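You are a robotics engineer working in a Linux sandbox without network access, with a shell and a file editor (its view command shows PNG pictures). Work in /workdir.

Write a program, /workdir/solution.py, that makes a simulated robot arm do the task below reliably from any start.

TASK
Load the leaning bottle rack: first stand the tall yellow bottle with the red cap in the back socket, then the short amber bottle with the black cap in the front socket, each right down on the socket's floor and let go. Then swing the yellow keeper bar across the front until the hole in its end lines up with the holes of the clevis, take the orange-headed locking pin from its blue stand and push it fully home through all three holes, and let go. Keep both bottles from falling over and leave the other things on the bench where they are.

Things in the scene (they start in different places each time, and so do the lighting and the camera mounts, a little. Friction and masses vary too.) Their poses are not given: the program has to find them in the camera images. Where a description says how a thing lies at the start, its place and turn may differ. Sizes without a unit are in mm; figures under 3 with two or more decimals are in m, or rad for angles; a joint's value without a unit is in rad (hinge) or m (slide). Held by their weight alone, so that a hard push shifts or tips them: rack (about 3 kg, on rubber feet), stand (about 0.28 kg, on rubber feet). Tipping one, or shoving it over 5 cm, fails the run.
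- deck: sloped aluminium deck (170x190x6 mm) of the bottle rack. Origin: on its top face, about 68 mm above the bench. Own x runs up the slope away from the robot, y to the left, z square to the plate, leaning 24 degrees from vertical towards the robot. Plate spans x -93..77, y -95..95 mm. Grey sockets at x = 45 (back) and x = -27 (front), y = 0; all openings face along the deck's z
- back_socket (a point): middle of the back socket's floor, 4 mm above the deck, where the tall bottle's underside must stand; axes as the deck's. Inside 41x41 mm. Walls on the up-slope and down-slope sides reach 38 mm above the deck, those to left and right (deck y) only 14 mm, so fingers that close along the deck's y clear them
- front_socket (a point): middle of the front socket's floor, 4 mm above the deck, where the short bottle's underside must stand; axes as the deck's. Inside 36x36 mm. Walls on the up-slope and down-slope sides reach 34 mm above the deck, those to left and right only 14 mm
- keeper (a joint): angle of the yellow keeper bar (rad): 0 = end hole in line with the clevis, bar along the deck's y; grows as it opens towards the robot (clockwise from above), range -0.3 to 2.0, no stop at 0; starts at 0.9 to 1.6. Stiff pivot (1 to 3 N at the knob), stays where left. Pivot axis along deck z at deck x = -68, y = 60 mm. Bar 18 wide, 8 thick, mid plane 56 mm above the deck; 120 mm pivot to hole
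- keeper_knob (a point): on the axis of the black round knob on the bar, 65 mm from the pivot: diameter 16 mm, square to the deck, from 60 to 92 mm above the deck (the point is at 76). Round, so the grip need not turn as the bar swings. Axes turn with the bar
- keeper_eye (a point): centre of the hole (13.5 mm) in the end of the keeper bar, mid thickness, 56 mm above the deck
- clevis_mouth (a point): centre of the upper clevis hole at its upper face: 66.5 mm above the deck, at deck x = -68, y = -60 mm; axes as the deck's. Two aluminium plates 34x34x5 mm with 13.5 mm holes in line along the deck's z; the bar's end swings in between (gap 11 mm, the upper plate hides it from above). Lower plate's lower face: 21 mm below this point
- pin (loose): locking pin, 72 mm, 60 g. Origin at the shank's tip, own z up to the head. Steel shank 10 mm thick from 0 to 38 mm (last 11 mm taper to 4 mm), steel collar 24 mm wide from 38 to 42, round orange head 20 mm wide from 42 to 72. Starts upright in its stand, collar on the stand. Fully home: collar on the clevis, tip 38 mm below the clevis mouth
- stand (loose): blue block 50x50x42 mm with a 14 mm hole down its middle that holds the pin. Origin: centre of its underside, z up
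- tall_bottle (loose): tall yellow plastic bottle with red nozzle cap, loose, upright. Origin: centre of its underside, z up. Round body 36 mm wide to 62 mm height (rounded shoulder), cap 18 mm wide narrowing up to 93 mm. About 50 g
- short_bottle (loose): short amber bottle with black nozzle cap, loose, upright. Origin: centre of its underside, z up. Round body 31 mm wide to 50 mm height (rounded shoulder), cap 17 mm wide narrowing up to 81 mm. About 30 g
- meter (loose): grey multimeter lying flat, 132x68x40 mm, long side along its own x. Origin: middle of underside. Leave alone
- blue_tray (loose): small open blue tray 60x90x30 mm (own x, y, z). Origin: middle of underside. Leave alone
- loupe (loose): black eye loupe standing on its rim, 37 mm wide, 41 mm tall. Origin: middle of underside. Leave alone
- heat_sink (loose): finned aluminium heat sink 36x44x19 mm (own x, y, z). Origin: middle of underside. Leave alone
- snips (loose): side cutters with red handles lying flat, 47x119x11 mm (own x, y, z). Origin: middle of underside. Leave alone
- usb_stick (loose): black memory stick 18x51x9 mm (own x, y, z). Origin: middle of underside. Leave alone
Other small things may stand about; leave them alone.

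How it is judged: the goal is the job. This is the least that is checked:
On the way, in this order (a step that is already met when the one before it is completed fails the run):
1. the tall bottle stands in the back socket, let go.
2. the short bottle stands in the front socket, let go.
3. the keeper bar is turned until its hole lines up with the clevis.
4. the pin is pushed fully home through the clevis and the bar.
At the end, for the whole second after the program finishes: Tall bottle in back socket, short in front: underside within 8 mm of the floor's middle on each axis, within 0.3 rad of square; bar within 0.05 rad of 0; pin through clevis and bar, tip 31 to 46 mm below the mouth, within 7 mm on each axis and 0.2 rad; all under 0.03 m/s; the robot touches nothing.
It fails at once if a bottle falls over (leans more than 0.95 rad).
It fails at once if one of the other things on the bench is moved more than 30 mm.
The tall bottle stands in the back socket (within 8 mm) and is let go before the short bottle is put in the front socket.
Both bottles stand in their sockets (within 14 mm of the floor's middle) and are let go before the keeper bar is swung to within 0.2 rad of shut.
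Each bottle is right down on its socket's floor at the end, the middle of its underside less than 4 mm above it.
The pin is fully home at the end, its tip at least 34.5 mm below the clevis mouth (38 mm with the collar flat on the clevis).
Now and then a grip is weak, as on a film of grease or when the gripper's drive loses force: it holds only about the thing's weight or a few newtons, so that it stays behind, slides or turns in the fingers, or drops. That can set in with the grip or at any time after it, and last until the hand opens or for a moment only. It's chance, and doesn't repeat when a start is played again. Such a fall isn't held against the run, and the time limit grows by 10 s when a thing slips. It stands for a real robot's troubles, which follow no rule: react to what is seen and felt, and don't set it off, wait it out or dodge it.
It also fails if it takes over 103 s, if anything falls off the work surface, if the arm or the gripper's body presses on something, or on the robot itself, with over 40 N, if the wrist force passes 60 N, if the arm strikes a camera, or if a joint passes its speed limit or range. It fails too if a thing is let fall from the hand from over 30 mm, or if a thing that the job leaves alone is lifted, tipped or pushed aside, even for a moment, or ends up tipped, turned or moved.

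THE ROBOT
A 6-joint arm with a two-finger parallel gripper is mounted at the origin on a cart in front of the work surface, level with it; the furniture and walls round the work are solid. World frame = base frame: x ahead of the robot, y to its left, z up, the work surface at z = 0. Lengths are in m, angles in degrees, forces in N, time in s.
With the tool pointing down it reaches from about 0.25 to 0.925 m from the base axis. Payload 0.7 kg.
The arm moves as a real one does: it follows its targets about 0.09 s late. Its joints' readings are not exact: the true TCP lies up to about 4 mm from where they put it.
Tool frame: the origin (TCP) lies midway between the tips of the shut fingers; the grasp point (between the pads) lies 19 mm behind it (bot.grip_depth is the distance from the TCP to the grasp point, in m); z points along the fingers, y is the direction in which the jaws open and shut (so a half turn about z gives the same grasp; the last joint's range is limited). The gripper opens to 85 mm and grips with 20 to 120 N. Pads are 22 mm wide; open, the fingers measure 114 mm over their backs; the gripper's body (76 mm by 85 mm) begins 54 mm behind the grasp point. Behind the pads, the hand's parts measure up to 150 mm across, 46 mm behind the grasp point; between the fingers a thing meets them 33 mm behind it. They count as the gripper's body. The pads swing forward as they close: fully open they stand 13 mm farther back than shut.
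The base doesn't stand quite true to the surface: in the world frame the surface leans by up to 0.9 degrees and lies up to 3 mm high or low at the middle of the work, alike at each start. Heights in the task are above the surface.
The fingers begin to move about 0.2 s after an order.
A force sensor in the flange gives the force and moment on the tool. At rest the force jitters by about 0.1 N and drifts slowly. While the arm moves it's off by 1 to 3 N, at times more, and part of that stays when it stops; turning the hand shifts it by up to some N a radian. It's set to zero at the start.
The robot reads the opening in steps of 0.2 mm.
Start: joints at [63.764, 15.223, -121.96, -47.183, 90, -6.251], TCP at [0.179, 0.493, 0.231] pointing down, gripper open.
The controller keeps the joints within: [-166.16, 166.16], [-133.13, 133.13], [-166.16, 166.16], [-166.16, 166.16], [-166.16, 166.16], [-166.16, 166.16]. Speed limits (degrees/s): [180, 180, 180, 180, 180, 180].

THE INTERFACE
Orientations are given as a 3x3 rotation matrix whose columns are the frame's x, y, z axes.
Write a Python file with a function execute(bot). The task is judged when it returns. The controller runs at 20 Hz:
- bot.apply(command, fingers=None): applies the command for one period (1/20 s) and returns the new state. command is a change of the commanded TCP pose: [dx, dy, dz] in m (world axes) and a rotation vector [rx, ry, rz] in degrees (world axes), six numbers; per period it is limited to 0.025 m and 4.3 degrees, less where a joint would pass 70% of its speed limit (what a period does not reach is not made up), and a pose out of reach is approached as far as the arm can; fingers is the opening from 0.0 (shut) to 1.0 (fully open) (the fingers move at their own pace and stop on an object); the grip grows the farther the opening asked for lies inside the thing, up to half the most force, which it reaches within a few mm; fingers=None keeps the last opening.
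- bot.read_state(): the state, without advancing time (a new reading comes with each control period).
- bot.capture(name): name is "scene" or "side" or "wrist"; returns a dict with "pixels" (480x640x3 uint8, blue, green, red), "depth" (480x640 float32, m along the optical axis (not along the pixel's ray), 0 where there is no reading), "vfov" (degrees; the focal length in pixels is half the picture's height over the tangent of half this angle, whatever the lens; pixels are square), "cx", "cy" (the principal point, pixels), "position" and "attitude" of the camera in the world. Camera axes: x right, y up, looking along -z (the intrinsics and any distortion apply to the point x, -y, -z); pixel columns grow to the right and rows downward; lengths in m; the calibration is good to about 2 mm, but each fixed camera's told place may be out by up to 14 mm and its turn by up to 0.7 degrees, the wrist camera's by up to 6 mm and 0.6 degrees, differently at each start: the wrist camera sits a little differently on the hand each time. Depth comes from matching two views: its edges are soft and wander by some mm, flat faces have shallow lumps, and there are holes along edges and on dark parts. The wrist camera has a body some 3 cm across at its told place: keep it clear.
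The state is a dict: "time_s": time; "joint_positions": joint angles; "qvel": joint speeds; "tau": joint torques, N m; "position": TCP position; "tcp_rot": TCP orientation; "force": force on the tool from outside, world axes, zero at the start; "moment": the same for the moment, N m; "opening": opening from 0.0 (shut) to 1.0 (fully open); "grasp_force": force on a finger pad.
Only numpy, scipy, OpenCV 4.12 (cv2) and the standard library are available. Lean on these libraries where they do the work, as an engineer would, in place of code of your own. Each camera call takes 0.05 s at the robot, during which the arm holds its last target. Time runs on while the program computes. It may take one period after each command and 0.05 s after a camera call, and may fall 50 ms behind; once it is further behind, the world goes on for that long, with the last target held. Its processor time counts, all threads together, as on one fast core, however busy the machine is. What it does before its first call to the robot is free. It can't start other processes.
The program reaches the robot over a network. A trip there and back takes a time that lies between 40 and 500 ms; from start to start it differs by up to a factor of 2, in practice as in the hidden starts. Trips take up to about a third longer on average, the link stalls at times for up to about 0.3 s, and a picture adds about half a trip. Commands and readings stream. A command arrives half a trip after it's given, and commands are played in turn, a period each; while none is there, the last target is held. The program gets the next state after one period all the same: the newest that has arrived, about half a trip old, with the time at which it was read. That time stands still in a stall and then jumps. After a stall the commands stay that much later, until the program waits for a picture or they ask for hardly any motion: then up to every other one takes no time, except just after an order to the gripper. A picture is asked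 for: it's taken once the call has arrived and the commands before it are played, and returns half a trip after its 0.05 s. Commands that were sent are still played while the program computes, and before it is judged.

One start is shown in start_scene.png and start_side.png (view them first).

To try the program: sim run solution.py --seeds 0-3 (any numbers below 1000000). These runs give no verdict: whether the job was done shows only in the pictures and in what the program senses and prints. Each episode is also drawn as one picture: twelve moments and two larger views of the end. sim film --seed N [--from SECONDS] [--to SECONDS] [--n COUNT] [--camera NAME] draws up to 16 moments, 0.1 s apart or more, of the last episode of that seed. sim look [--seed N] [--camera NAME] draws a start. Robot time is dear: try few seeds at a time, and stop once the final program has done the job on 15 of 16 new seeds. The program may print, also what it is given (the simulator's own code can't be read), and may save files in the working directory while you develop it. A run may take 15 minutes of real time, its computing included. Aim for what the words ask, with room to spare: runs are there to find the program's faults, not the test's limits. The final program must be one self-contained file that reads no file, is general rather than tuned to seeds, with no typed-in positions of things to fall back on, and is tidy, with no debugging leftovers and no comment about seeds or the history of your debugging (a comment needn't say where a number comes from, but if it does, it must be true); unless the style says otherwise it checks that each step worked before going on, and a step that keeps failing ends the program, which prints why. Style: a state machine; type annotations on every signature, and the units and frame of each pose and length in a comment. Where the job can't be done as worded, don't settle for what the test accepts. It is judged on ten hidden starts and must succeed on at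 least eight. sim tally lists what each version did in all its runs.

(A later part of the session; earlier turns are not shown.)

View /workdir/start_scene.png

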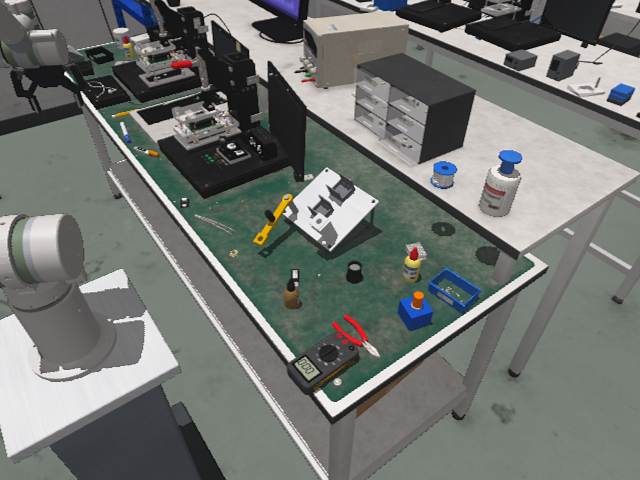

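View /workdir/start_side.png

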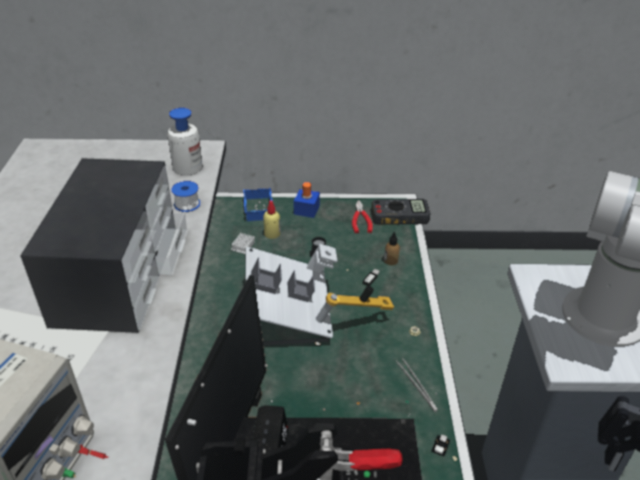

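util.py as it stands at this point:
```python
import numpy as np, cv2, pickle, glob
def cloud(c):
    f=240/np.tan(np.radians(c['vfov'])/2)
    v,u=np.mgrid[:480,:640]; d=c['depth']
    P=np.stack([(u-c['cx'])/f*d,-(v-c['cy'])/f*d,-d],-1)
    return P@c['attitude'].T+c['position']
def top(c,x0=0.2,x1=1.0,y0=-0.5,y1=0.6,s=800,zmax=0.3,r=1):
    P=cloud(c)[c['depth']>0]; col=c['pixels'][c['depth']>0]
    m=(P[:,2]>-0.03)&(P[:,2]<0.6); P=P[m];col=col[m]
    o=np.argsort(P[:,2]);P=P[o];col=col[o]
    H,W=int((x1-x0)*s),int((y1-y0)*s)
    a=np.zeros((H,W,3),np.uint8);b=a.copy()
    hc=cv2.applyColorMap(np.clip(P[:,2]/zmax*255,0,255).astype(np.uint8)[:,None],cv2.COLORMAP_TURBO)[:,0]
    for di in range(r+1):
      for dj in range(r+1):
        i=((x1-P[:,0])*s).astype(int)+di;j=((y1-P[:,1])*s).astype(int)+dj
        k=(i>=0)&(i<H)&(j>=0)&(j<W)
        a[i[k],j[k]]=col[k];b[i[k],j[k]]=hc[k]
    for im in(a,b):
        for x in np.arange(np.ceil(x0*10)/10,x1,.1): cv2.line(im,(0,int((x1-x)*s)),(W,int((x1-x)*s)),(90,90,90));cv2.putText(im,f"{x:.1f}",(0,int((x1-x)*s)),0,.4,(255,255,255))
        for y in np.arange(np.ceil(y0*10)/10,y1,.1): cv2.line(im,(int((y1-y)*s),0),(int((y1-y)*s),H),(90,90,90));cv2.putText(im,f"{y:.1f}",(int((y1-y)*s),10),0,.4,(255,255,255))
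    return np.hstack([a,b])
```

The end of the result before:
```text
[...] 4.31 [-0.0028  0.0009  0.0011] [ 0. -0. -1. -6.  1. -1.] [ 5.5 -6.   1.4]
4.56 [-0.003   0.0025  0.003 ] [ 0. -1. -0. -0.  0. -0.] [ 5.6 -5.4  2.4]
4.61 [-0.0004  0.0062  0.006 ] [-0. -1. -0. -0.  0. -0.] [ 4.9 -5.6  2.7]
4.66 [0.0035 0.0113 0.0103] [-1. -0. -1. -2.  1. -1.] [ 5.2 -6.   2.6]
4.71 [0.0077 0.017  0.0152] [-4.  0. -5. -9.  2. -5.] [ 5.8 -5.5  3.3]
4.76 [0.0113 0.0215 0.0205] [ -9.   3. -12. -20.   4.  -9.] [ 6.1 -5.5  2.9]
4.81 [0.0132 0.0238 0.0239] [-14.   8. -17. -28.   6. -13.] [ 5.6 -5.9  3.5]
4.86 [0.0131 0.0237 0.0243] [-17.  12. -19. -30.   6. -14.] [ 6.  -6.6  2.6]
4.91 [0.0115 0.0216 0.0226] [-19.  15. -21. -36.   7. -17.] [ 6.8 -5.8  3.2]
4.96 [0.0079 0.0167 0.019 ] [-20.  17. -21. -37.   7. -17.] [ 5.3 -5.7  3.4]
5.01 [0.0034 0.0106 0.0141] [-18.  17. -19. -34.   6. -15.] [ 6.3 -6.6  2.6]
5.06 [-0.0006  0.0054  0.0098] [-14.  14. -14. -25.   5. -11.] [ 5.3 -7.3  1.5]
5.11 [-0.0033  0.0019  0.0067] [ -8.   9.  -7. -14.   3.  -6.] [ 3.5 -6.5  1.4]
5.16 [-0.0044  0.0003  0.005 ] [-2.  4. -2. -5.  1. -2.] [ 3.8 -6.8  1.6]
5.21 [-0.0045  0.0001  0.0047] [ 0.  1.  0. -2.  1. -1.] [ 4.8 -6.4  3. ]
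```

```bash
cd /workdir; python3 -c "
from util import *
rows=[]
for f in sorted(glob.glob('data/p1*')):
    caps,log=pickle.load(open(f,'rb'))
    z=lambda im:cv2.resize((255*(im/255.)**.6).astype(np.uint8),None,fx=4,fy=4,interpolation=cv2.INTER_NEAREST)
    a=caps[2]['pixels'];b=caps[8]['pixels']
    rows.append(np.hstack([z(a[280:400,160:280]),z(a[280:400,420:540]),z(b[270:390,290:410])]))
    print([ (c['s']['opening']) for c in caps[2:]])
cv2.imwrite('pics/t.png',np.vstack(rows))
caps,log=pickle.load(open(sorted(glob.glob('data/p1*'))[1],'rb'))
o=[]
for c in (caps[4],caps[7]):
    P=cloud(c);h=cv2.applyColorMap(np.clip((P[...,2]+.01)/.14*255,0,255).astype(np.uint8),cv2.COLORMAP_TURBO);h[c['depth']==0]=0
    o.append(cv2.resize(np.hstack([c['pixels'],h]),None,fx=1.5,fy=1.5))
cv2.imwrite('pics/d.png',np.vstack(o))
"
```

View /workdir/pics/t.png

View /workdir/pics/d.png

```text
[1.0003747072599531, 1.0003747072599531, 1.0003747072599531, 1.0003747072599531, 1.0003747072599531, 0.5001873536299766, 0.0, 1.0003747072599531]
[1.0003747072599531, 1.0003747072599531, 1.0003747072599531, 1.0003747072599531, 1.0003747072599531, 0.5001873536299766, 0.0, 1.0003747072599531]
[1.0003747072599531, 1.0003747072599531, 1.0003747072599531, 1.0003747072599531, 1.0003747072599531, 0.5001873536299766, 0.0, 1.0003747072599531]
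```

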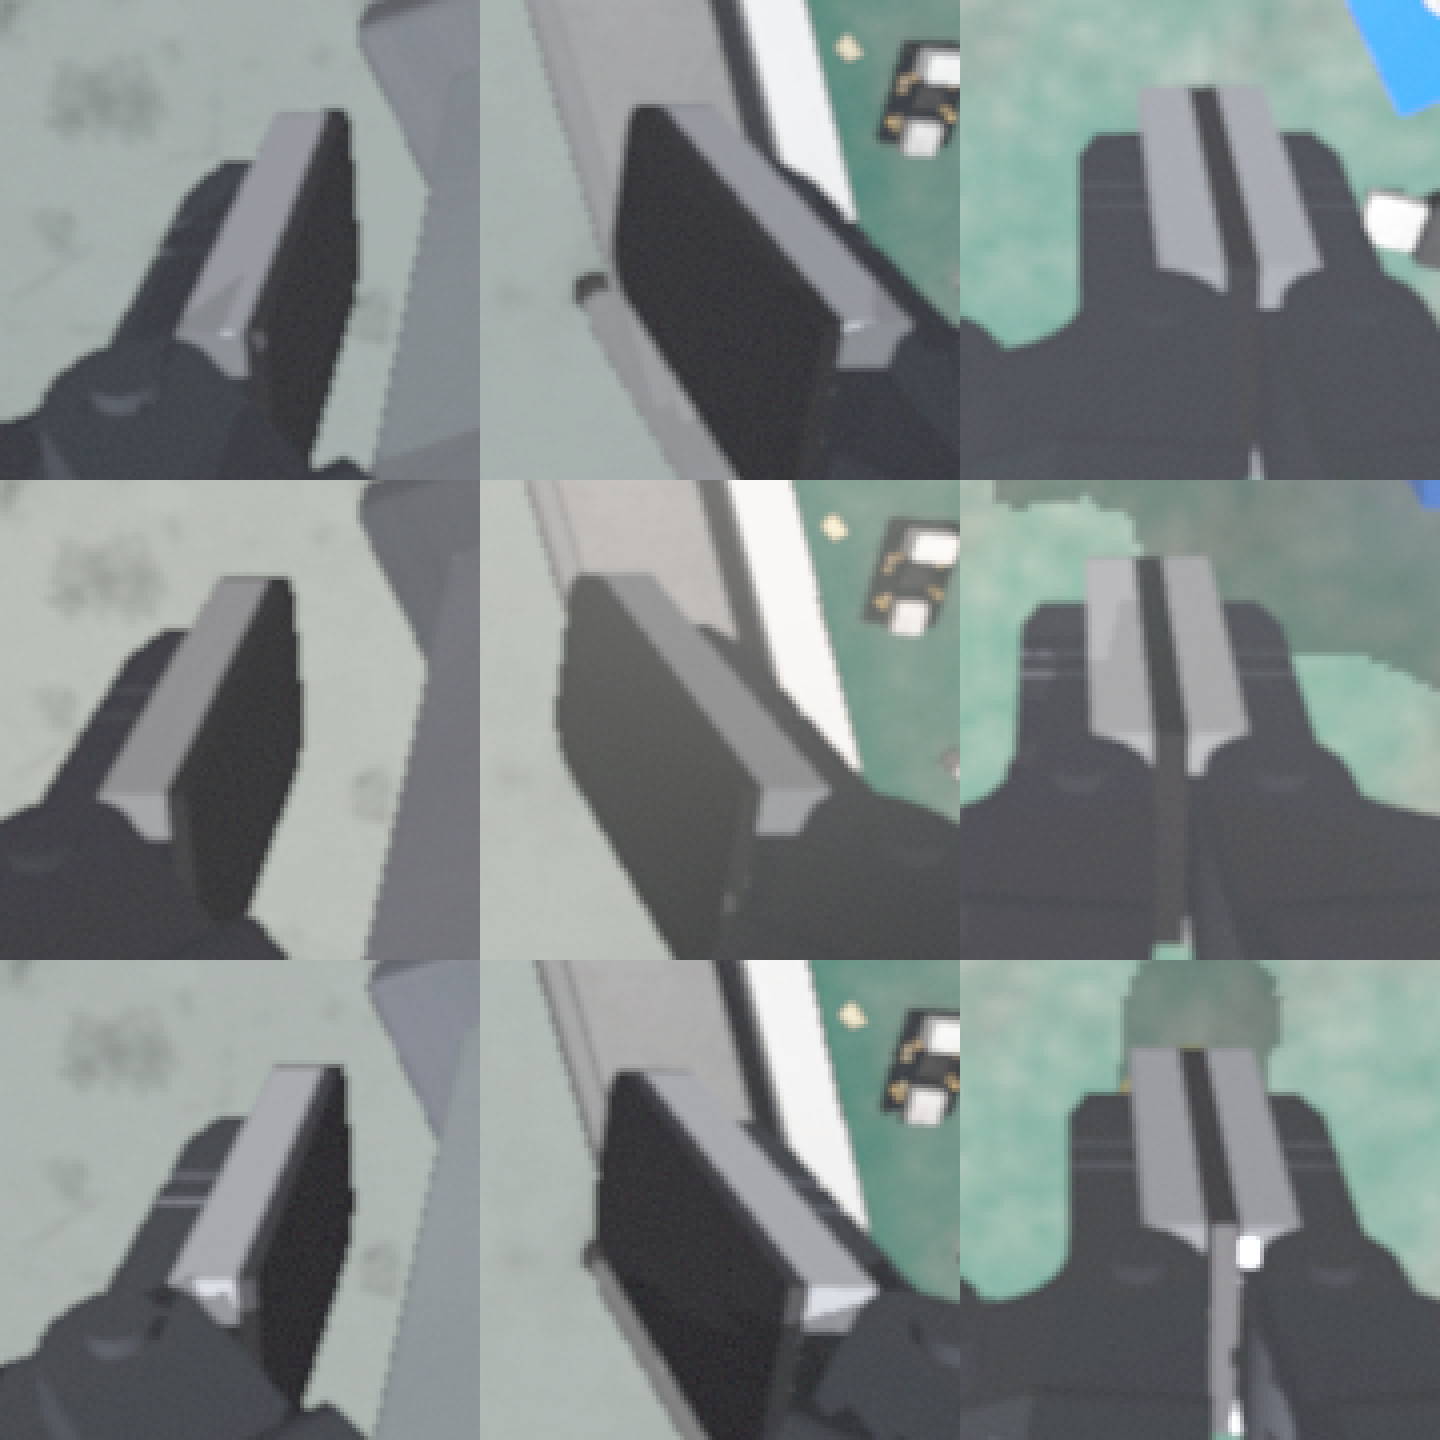

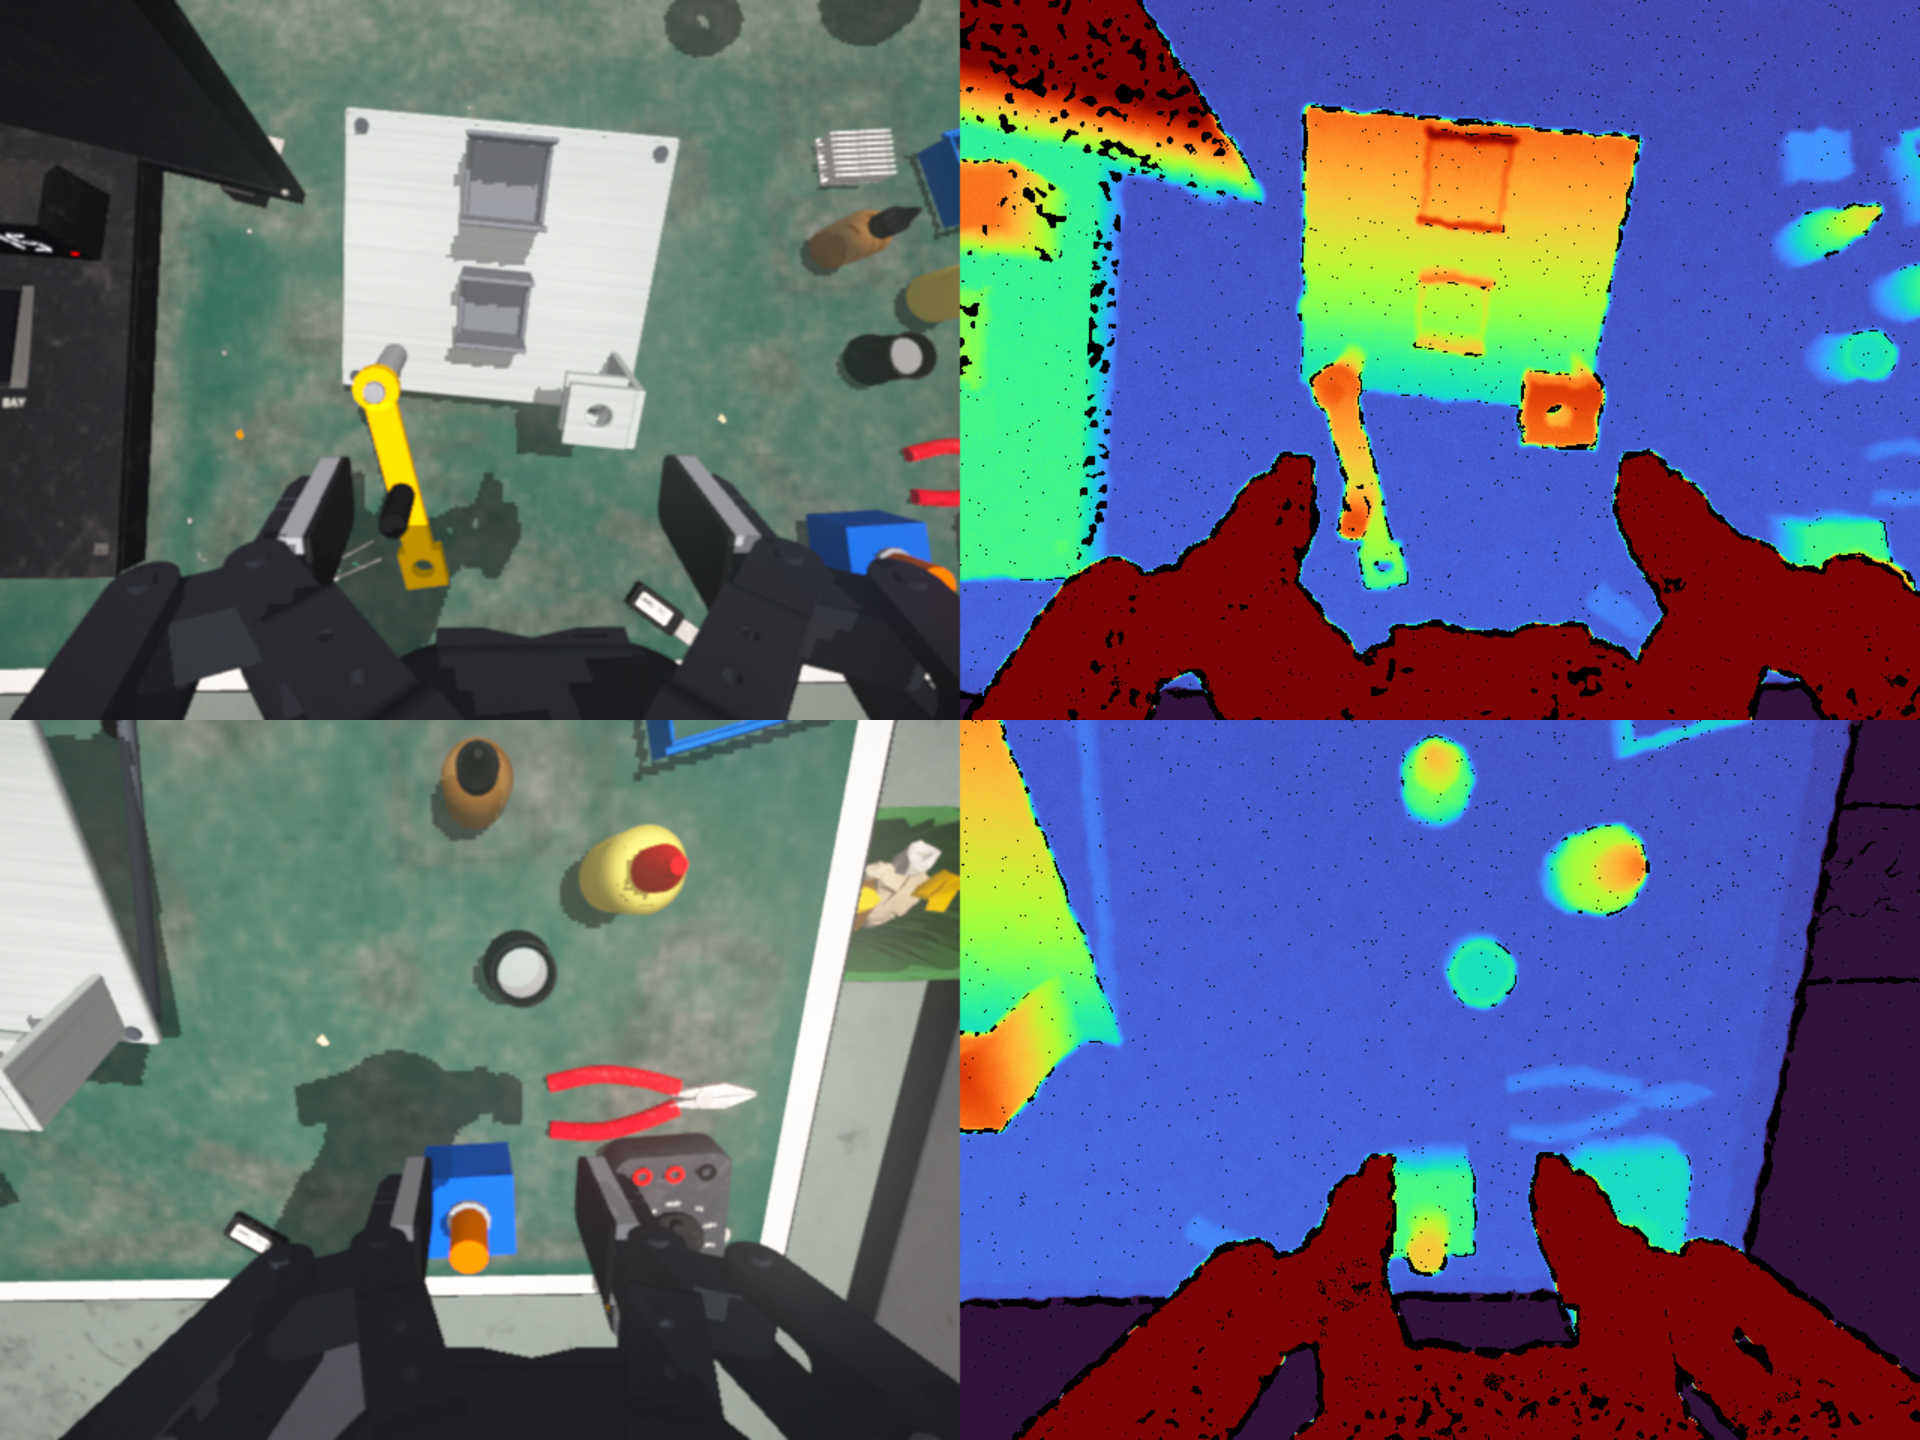

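```bash
cd /workdir; cat > perc.py <<'E'
from __future__ import annotations
from dataclasses import dataclass
from typing import Any, Callable
import cv2
import numpy as np
from scipy.optimize import least_squares
from scipy.spatial.transform import Rotation
Array = np.ndarray

def unit(v): return v/np.linalg.norm(v,axis=-1,keepdims=True)

@dataclass(frozen=True)
class Pose:
    p: Array
    r: Array
    def __matmul__(s,o): return Pose(s.p+s.r@o.p,s.r@o.r)
    def inv(s): return Pose(-s.r.T@s.p,s.r.T)
    def out(s,x): return np.asarray(x)@s.r.T+s.p
    def into(s,x): return (np.asarray(x)-s.p)@s.r
def pose(p=(0,0,0),rv=(0,0,0)): return Pose(np.array(p,float),cv2.Rodrigues(np.array(rv,float))[0])

class View:
    def __init__(s,c,shift=np.zeros(3)):
        s.pixels=c['pixels'];s.depth=c['depth'];s.f=240/np.tan(np.radians(c['vfov'])/2);s.c=np.array([c['cx'],c['cy']])
        s.cam=Pose(c['position']+shift,c['attitude']*[1,-1,-1])
    def project(s,x):
        q=s.cam.into(x); return q[...,:2]/q[...,2:]*s.f+s.c
    def points(s,mask):
        v,u=np.nonzero(mask&(s.depth>0)); d=s.depth[v,u]
        return s.cam.out(np.c_[(u-s.c[0])/s.f*d,(v-s.c[1])/s.f*d,d])
def sample(im,uv):
    return cv2.remap(im,uv[...,0].astype(np.float32),uv[...,1].astype(np.float32),cv2.INTER_LINEAR,borderMode=cv2.BORDER_REPLICATE)
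def find_edges(view,im,pts,along,outward,reach):
    uv=view.project(pts); t=unit(view.project(pts+1e-3*along)-uv); n=t[:,::-1]*[1,-1]
    n*=np.sign(np.sum(n*(view.project(pts+1e-3*outward)-uv),1))[:,None]
    st=np.arange(-reach,reach+.1,.5)
    pr=sample(im,uv[:,None]+st[:,None]*n[:,None])
    g=pr[:,:-4]-pr[:,4:]; k=np.clip(g.argmax(1),1,g.shape[1]-2); i=np.arange(len(k))
    a,b,c=g[i,k-1],g[i,k],g[i,k+1]
    off=st[k+2]+.5*np.clip(.5*(a-c)/np.minimum(a-2*b+c,-1e-6),-1,1)
    return uv+off[:,None]*n,n,b
E
cat > t1.py <<'E'
from util import *; from perc import *
import time
rows=[]
def padedges(hw=.011,tip=-.0132,y0=.0425):
    P=[];A=[];O=[]
    for sg in(-1,1):
        for t in np.linspace(.15,.85,12):
            P+=[(hw*(2*t-1),sg*y0,tip),(-hw,sg*y0,tip-.0375*t),(hw,sg*(y0+.0013),tip-.0375*t)]
            A+=[(1,0,0),(0,0,1),(0,0,1)];O+=[(0,0,1),(-1,0,0),(1,0,0)]
    return map(np.array,(P,A,O))
for f in sorted(glob.glob('data/p1*')):
  caps,log=pickle.load(open(f,'rb'))
  for j in (2,3,4,5,6,9):
    c=caps[j];v=View(c);T=Pose(c['s']['position'],c['s']['tcp_rot']);v.cam=T.inv()@v.cam
    P,A,O=padedges()
    im=-np.log(v.pixels[...,1].astype(np.float32)+20)
    uv=v.project(P); t=unit(v.project(P+1e-3*A)-uv); n=t[:,::-1]*[1,-1]; n*=np.sign(np.sum(n*(v.project(P+1e-3*O)-uv),1))[:,None]
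    g=np.mgrid[-.008:.0081:.001,-.008:.0081:.001,-.008:.0081:.001].reshape(3,-1).T
    U=v.project(P[None]-g[:,None]); sc=np.clip(sample(im,U-1.5*n)-sample(im,U+1.5*n),-.5,.5).mean(1); d=g[sc.argmax()]
    for it in range(2):
        e,n,b=find_edges(v,im,P-d,A,O,3)
        r=least_squares(lambda d:np.sum((v.project(P-d)-e)*n,1)*(b>.1),d,loss='soft_l1',f_scale=.5,x_scale=1e-3);d=r.x
    print((d*1e3).round(2),sc.max().round(2),np.median(r.fun.reshape(2,12,3),1).round(2).ravel())
    if j==2:
        o=cv2.resize((255*(v.pixels/255.)**.6).astype(np.uint8),None,fx=4,fy=4,interpolation=cv2.INTER_NEAREST)
        for q in v.project(P-d): cv2.circle(o,tuple(np.round(q*4+1.5).astype(int)),2,(0,0,255),-1)
        rows.append(o[280*4:410*4,160*4:540*4])
cv2.imwrite('pics/t.png',np.vstack(rows))
E
python3 t1.py
```

View /workdir/pics/t.png

```text
[ 2.13 -2.62  3.02] 0.48 [ 0.74  0.14  0.72 -0.27  0.9   0.26]
[ 2.26 -2.64  3.18] 0.48 [ 0.73  0.07  0.62 -0.29  1.    0.25]
[ 1.64 -2.7   2.52] 0.47 [ 0.72  0.08  0.66 -0.3   0.85  0.2 ]
[ 2.   -2.66  3.07] 0.44 [ 0.81  0.04  0.68 -0.24  0.85  0.24]
[ 2.5  -2.4   2.56] 0.44 [ 0.92  0.    0.49 -0.29  0.9   0.28]
[ 2.23 -2.74  2.49] 0.4 [ 1.33  0.08  0.41 -0.2   0.72  0.31]
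[1.24 3.31 2.35] 0.47 [ 0.58  0.2   0.77 -0.26  0.63  0.05]
[1.44 3.31 2.4 ] 0.48 [ 0.54  0.24  0.75 -0.29  0.6   0.07]
[0.8  3.19 1.73] 0.48 [ 0.34  0.13  0.48 -0.23  0.51  0.06]
[1.22 3.27 2.67] 0.48 [ 0.49  0.08  0.46 -0.31  0.55  0.05]
[1.72 3.59 1.43] 0.4 [ 0.72  0.02  0.49 -1.39  0.65  0.03]
[1.37 3.29 2.4 ] 0.48 [ 0.48  0.15  0.6  -0.28  0.33  0.03]
[ 3.79 -1.38  1.35] 0.48 [-0.24  0.79  0.1   0.05  0.34  0.4 ]
[ 3.9  -1.4   1.56] 0.48 [-0.27  0.83  0.08  0.1   0.39  0.44]
[ 3.2  -1.45  0.53] 0.46 [-0.21  0.74  0.13  0.14  0.4   0.3 ]
[ 3.55 -1.38  1.39] 0.46 [-0.13  0.66  0.18  0.11  0.4   0.29]
[ 4.07 -1.06  0.83] 0.48 [-0.24  0.56  0.08  0.09  0.47  0.47]
[ 3.81 -1.42  0.99] 0.45 [-0.3   0.38  0.04  0.12  0.19  0.28]
```

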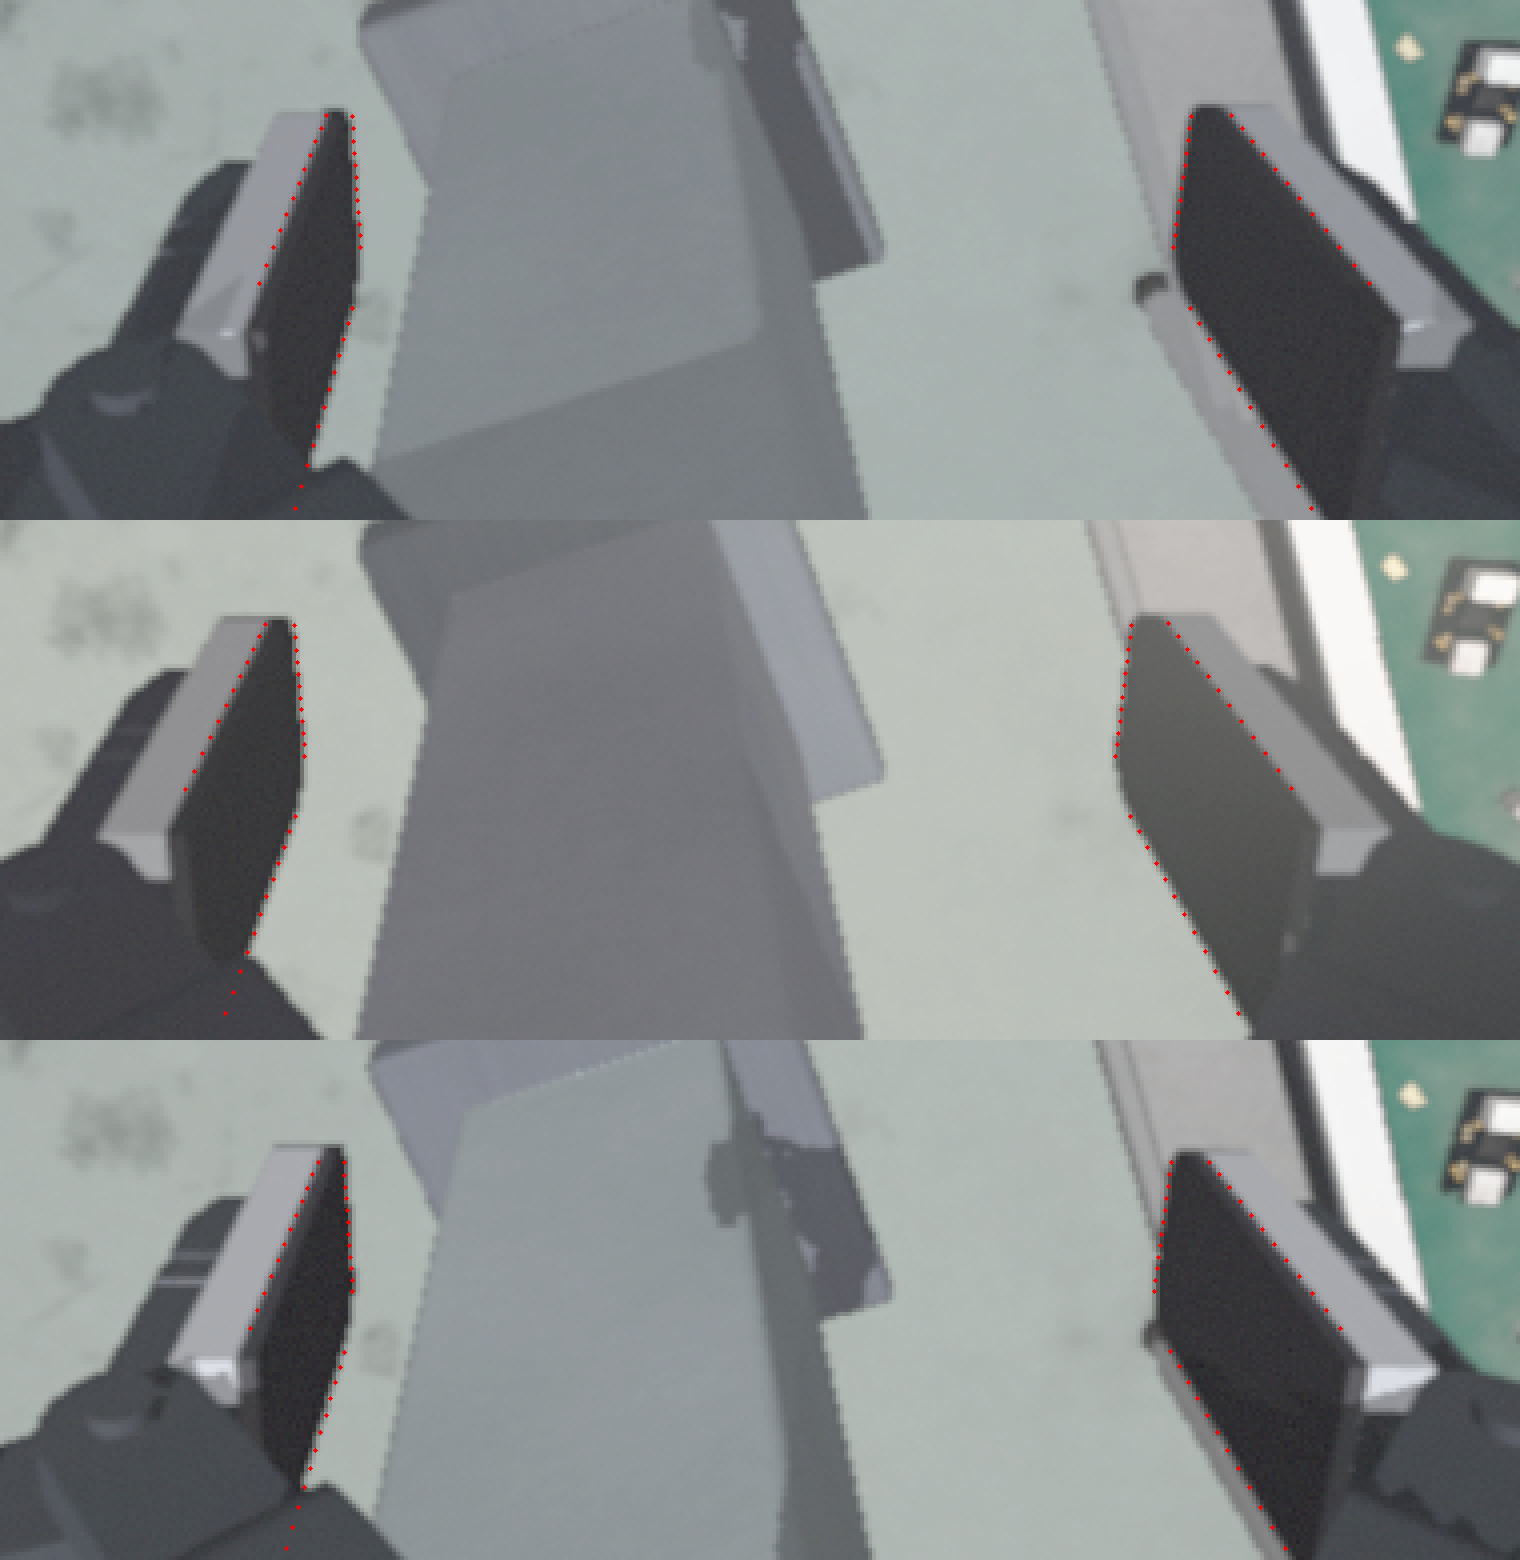

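```bash
cd /workdir; cat >> perc.py <<'E'
def calib(c,hw=.011,tip=-.0132,y0=.0425):
    P=[];A=[];O=[]
    for sg in(-1,1):
        for t in np.linspace(.15,.7,10):
            P+=[(hw*(2*t-.85),sg*y0,tip),(-hw,sg*y0,tip-.0375*t),(hw,sg*(y0+.0013),tip-.0375*t),(hw,sg*(y0+.004*t),tip)]
            A+=[(1,0,0),(0,0,1),(0,0,1),(0,1,0)];O+=[(0,0,1),(-1,0,0),(1,0,0),(0,0,1)]
    P,A,O=map(np.array,(P,A,O))
    v=View(c);T=Pose(c['s']['position'],c['s']['tcp_rot']);v.cam=T.inv()@v.cam
    im=-v.pixels[...,1].astype(np.float32)
    uv=v.project(P); t=unit(v.project(P+1e-3*A)-uv); n=t[:,::-1]*[1,-1]; n*=np.sign(np.sum(n*(v.project(P+1e-3*O)-uv),1))[:,None]
    g=np.mgrid[-.008:.0081:.001,-.008:.0081:.001,-.008:.0081:.001].reshape(3,-1).T
    U=v.project(P[None]-g[:,None]); sc=np.clip(sample(im,U-1.5*n)-sample(im,U+1.5*n),-30,30).mean(1); d=g[sc.argmax()]
    for it in range(2):
        e,n,b=find_edges(v,im,P-d,A,O,3)
        r=least_squares(lambda d:np.sum((v.project(P-d)-e)*n,1)*(b>10),d,loss='soft_l1',f_scale=.5,x_scale=1e-3);d=r.x
    print('calib',(d*1e3).round(2),sc.max().round(2),np.median(r.fun.reshape(2,10,4),1).round(2).ravel())
    return d
E
cat > t2.py <<'E'
from util import *; from perc import *
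o=np.zeros((900,1500,3),np.uint8)
for f in sorted(glob.glob('data/p1*')):
  caps,log=pickle.load(open(f,'rb'))
  d=calib(caps[2]); calib(caps[3]);calib(caps[6])
  for j in (3,4,6,7,8,9):
    c=caps[j]; v=View(c,c['s']['tcp_rot']@d); h,s,val=cv2.split(cv2.cvtColor(v.pixels,cv2.COLOR_BGR2HSV))
    B=v.points((h>60)&(h<95)&(s>60)); B=B[abs(B[:,2])<.012]
    for it in range(4):
        k=np.linalg.lstsq(np.c_[B[:,:2]-[.5,-.1],np.ones(len(B))],B[:,2],rcond=None)[0]; e=np.c_[B[:,:2]-[.5,-.1],np.ones(len(B))]@k-B[:,2]; B=B[abs(e)<2.5*e.std()]
    txt=f'plane {np.degrees(k[:2]).round(2)} {k[2]*1e3:.1f} sd {e.std()*1e3:.2f}'
    P=v.points((h>8)&(h<22)&(s>215)&(val>150)); P=P[(P[:,2]>.068)&(P[:,1]<-.1)&(P[:,2]<.085)]
    if len(P)>100:
        zt=np.percentile(P[:,2],70);P=P[P[:,2]>zt-.002];cc=cv2.minEnclosingCircle((P[:,:2]*1e3).astype(np.float32));txt+=f' pin {np.round(cc[0],1)} r {cc[1]:.1f} z {zt*1e3:.1f}'
    print(j,txt)
    if j<7: continue
    A=v.points(h>=0); A[:,2]-=np.c_[A[:,:2]-[.5,-.1],np.ones(len(A))]@k
    for i,(m,r0) in enumerate((((h>21)&(h<35)&(s>80),.018),((h>8)&(h<22)&(s>100)&(s<215),.0155),((h>8)&(h<22)&(s>215),.01))):
        P=v.points(m); P=P[(P[:,2]>(.012,.012,.05)[i])&(P[:,2]<(.045,.035,.068)[i])&(P[:,1]<-.1)]
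        if len(P)<150: continue
        r=least_squares(lambda x:np.linalg.norm(P[:,:2]-x,axis=1)-r0,np.median(P[:,:2],0)+.01*unit(np.median(P[:,:2],0)-v.cam.p[:2]),loss='cauchy',f_scale=.001)
        print('    ',i,(r.x*1e3).round(1),len(P),np.median(abs(r.fun))*1e3)
        rr=np.linalg.norm(A[:,:2]-r.x,axis=1);m=(rr<.04)&(A[:,2]<.099)&(A[:,2]>0)
        o[(899-A[m,2]*9000).astype(int),(i*500+rr[m]*9000).astype(int)]=255
for z in range(0,100,10): o[899-z*9]=(0,0,255)
for i in range(3):
  for z in range(0,40,5): o[:,i*500+z*9]=(0,0,255)
cv2.imwrite('pics/t.png',o)
E
python3 t2.py
```

View /workdir/pics/t.png

```text
calib [ 2.22 -2.84  6.91] 25.76 [-1.17  0.4  -0.23  0.35  0.    0.19  0.16 -0.28]
calib [ 2.4  -2.83  6.65] 25.96 [-1.09  0.36 -0.28  0.76  0.    0.38  0.09 -0.18]
calib [ 2.6  -2.58  6.49] 25.34 [-1.15  0.23 -0.39  0.49  0.    0.25  0.11 -0.49]
3 plane [-0.55  0.58] -5.7 sd 0.85 pin [ 431.6 -194.5] r 8.3 z 69.0
4 plane [-0.57  0.39] -3.9 sd 0.77 pin [ 431.1 -193.7] r 12.1 z 71.2
6 plane [-0.54  0.61] -2.3 sd 0.82 pin [ 429.7 -195. ] r 8.5 z 72.2
7 plane [-0.54  0.61] -1.4 sd 0.71 pin [ 432.  -196.4] r 10.8 z 73.1
     0 [ 592.5 -230.1] 421 0.8605006030113459
     1 [ 597.2 -323. ] 737 0.468825127692276
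     2 [ 428.4 -195.4] 214 0.39074866511822504
8 plane [0.1  0.18] -2.3 sd 0.71 pin [ 433.1 -198.6] r 8.7 z 70.8
     0 [ 595.5 -229.5] 307 0.4216615612062935
     1 [ 601.  -322.8] 488 0.28390625176972006
     2 [ 431.2 -195.5] 279 0.2828772125042823
9 plane [-0.08 -0.35] -3.3 sd 0.69 pin [ 431.6 -198. ] r 9.2 z 72.2
     1 [ 601.8 -325. ] 593 0.4462570291229907
     2 [ 431.5 -197.3] 221 0.33790267153542897
calib [1.55 3.19 5.28] 26.63 [-1.21  0.44 -0.31  0.94 -2.22  0.43 -0.34  0.26]
calib [1.64 3.14 5.9 ] 26.38 [-1.52  0.47 -0.4   0.32  0.    0.16  0.01  0.37]
calib [1.85 3.41 5.43] 23.85 [-1.78  0.35 -0.44  0.59  0.    0.09  0.11 -0.37]
3 plane [-0.63  0.23] -1.6 sd 0.84 pin [ 411.4 -207.1] r 8.6 z 73.4
4 plane [-0.61  0.06] 0.0 sd 0.77
6 plane [-0.57  0.27] 0.1 sd 0.81 pin [ 411.6 -207.2] r 8.3 z 75.1
7 plane [-0.57  0.28] 0.4 sd 0.70 pin [ 411.6 -207. ] r 9.6 z 74.9
     0 [ 587.  -283.1] 666 0.4465478040016832
     1 [ 624.1 -212.2] 266 0.3191661971293242
     2 [ 409.1 -209.3] 327 0.5808586084687668
8 plane [-0.23  0.21] 0.3 sd 0.70
     0 [ 588.1 -283.2] 691 0.39604156143113745
     1 [ 625.5 -211.5] 363 0.4625784260956396
9 plane [-0.22 -0.03] -0.2 sd 0.68 pin [ 411.4 -209. ] r 8.7 z 74.8
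     0 [ 589.1 -283.8] 878 0.6890957966371718
     1 [ 626.4 -212.7] 445 0.4003933689828553
calib [ 3.96 -1.33  2.76] 27.77 [-1.31  0.6  -0.26  0.09 -1.75  0.41 -0.37  1.91]
calib [ 4.11 -1.33  3.08] 25.98 [-1.49  0.56 -0.23  0.29 -1.96  0.41 -0.34  1.95]
calib [ 4.29 -1.01  2.37] 28.5 [-1.46  0.36 -0.32  0.7  -1.7   0.44 -0.29  1.86]
3 plane [-0.44 -0.19] 0.8 sd 0.84
4 plane [-0.45 -0.17] 1.6 sd 0.77 pin [ 627.4 -224.2] r 10.2 z 75.1
6 plane [-0.42 -0.15] 0.2 sd 0.82 pin [ 629.1 -224.6] r 9.0 z 74.0
7 plane [-0.42 -0.15] 0.5 sd 0.71 pin [ 628.5 -224.9] r 9.6 z 74.3
     0 [ 479.5 -132.2] 753 0.3015561947344071
     1 [ 569.  -295.8] 375 0.32936593326026753
8 plane [-0.66  0.07] 0.9 sd 0.71 pin [ 626.9 -226.4] r 8.7 z 71.9
     1 [ 568.5 -294.3] 284 0.2614708074157937
     2 [ 628.7 -225.5] 358 0.4316053386116481
9 plane [-0.57  0.26] 1.4 sd 0.69 pin [ 621.7 -223. ] r 10.6 z 74.0
     0 [ 479.8 -131.4] 359 0.7582051630602195
     1 [ 569.3 -293.6] 549 0.4862161928752013
     2 [ 629.2 -225.1] 190 0.4287611667126556
```

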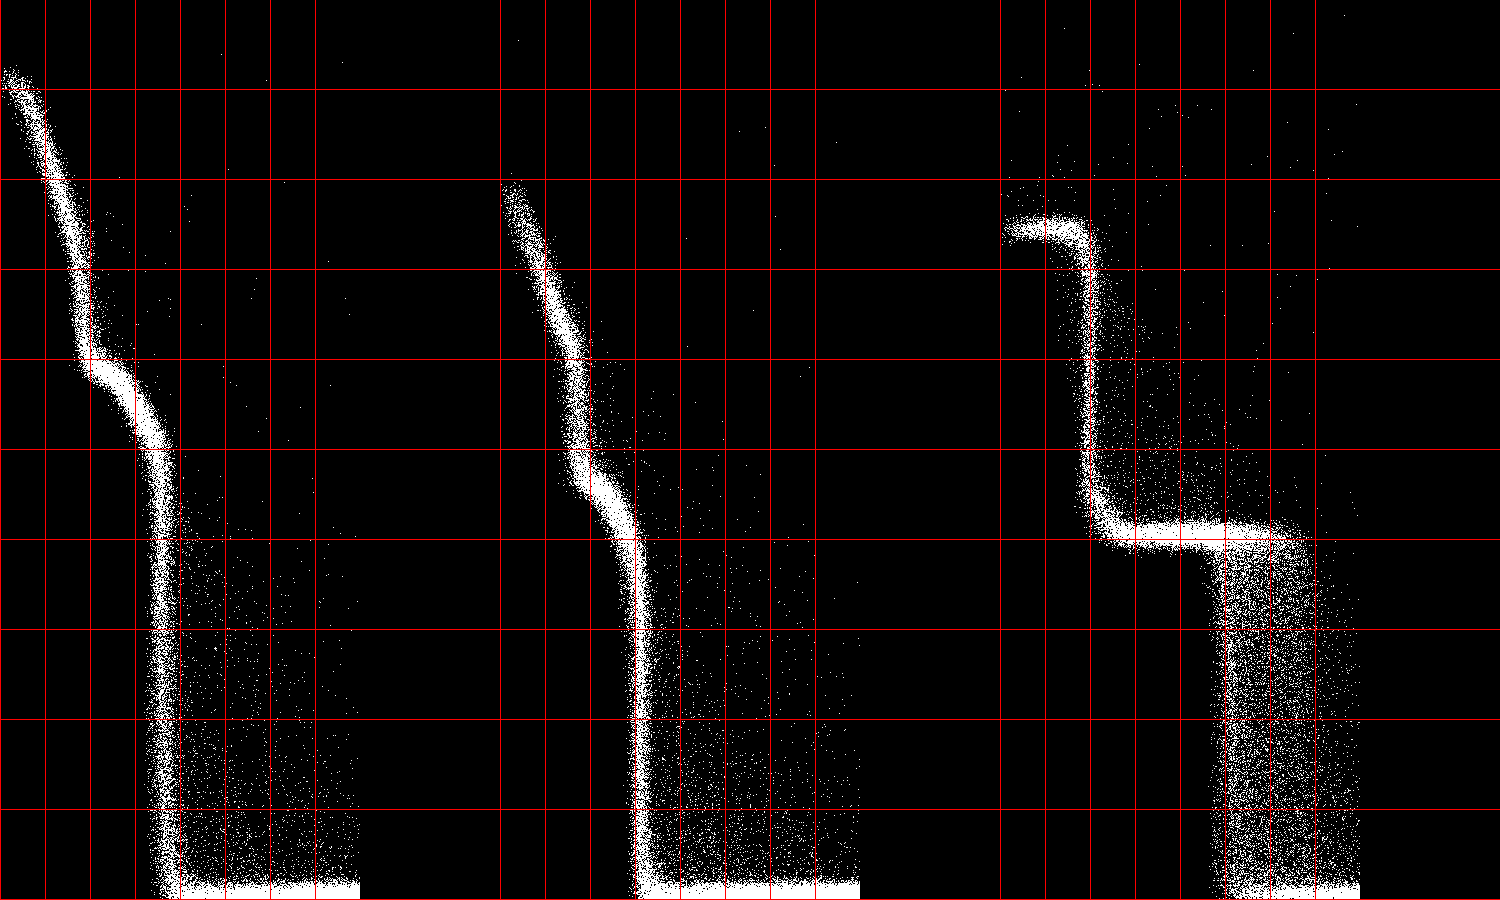

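```bash
cd /workdir; cat > t3.py <<'E'
from util import *; from perc import *
rows=[]
for f in sorted(glob.glob('data/p1*')):
  caps,log=pickle.load(open(f,'rb'))
  for j in (2,3,6):
    c=caps[j]; d=calib(c,.0105,-.014)
    v=View(c,c['s']['tcp_rot']@d);T=Pose(c['s']['position'],c['s']['tcp_rot']);v.cam=T.inv()@v.cam
    out=[]
    for sg in (-1,1):
      for G in (np.mgrid[-.005:.0051:.001,0:1,-.04:-.022:.001].reshape(3,-1).T+[0,sg*.0425,0], np.mgrid[0:1,-.001:.0011:.001,-.04:-.022:.001].reshape(3,-1).T+[.011,sg*.046,0]):
        uv=np.round(v.project(G)).astype(int); z=v.depth[uv[:,1],uv[:,0]]; m=z>0
        out.append((round(float(np.median(z[m]-v.cam.into(G)[m,2]))*1e3,2),round(float(m.mean()),2)))
    print('   ',out)
E
python3 t3.py
```

```text
calib [ 2.45 -2.68  4.38] 27.05 [-0.53 -0.11 -0.57  0.91 -2.    0.06 -1.46  0.07]
    [(1.35, 0.79), (1.49, 0.98), (1.16, 0.78), (1.09, 0.98)]
calib [ 2.57 -2.69  4.4 ] 27.86 [-0.54 -0.13 -0.6   1.02 -1.94  0.08 -1.4   0.1 ]
    [(1.52, 0.73), (1.37, 1.0), (1.11, 0.87), (1.6, 1.0)]
calib [ 2.8  -2.49  3.98] 25.48 [-0.51 -0.16 -0.94  1.15 -2.42  0.06 -1.31  0.08]
    [(2.15, 0.85), (1.26, 1.0), (0.88, 0.8), (1.02, 0.98)]
calib [1.64 3.28 3.4 ] 28.28 [-0.74 -0.06 -0.83  0.97 -2.    0.07 -1.56  0.19]
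    [(0.85, 0.68), (0.77, 1.0), (-0.01, 0.99), (0.65, 1.0)]
calib [1.89 3.27 3.61] 27.37 [-0.86 -0.03 -1.01  0.51 -1.88  0.06 -1.66  0.51]
    [(1.31, 0.89), (0.98, 1.0), (0.33, 0.99), (0.33, 1.0)]
calib [1.73 3.37 3.96] 23.25 [-1.2  -0.08 -1.09  0.54  0.   -0.86 -0.44 -0.44]
    [(1.72, 0.78), (1.33, 0.98), (-0.24, 0.99), (0.91, 0.98)]
calib [ 3.96 -1.23  1.19] 29.54 [-1.15  0.01 -0.57  0.17 -0.72 -0.04 -1.47  1.88]
    [(0.42, 0.8), (-0.05, 0.98), (0.46, 0.87), (0.84, 1.0)]
calib [ 4.12 -1.24  1.44] 28.07 [-1.23  0.   -0.54  0.24 -0.97  0.04 -1.45  1.86]
    [(0.04, 0.7), (-0.26, 1.0), (0.44, 0.89), (0.33, 1.0)]
calib [ 4.37 -0.97  0.83] 27.03 [-1.18 -0.01 -0.8   0.34 -1.01 -0.01 -1.4   1.47]
    [(0.36, 0.8), (-0.09, 1.0), (-0.04, 0.95), (0.63, 1.0)]
```

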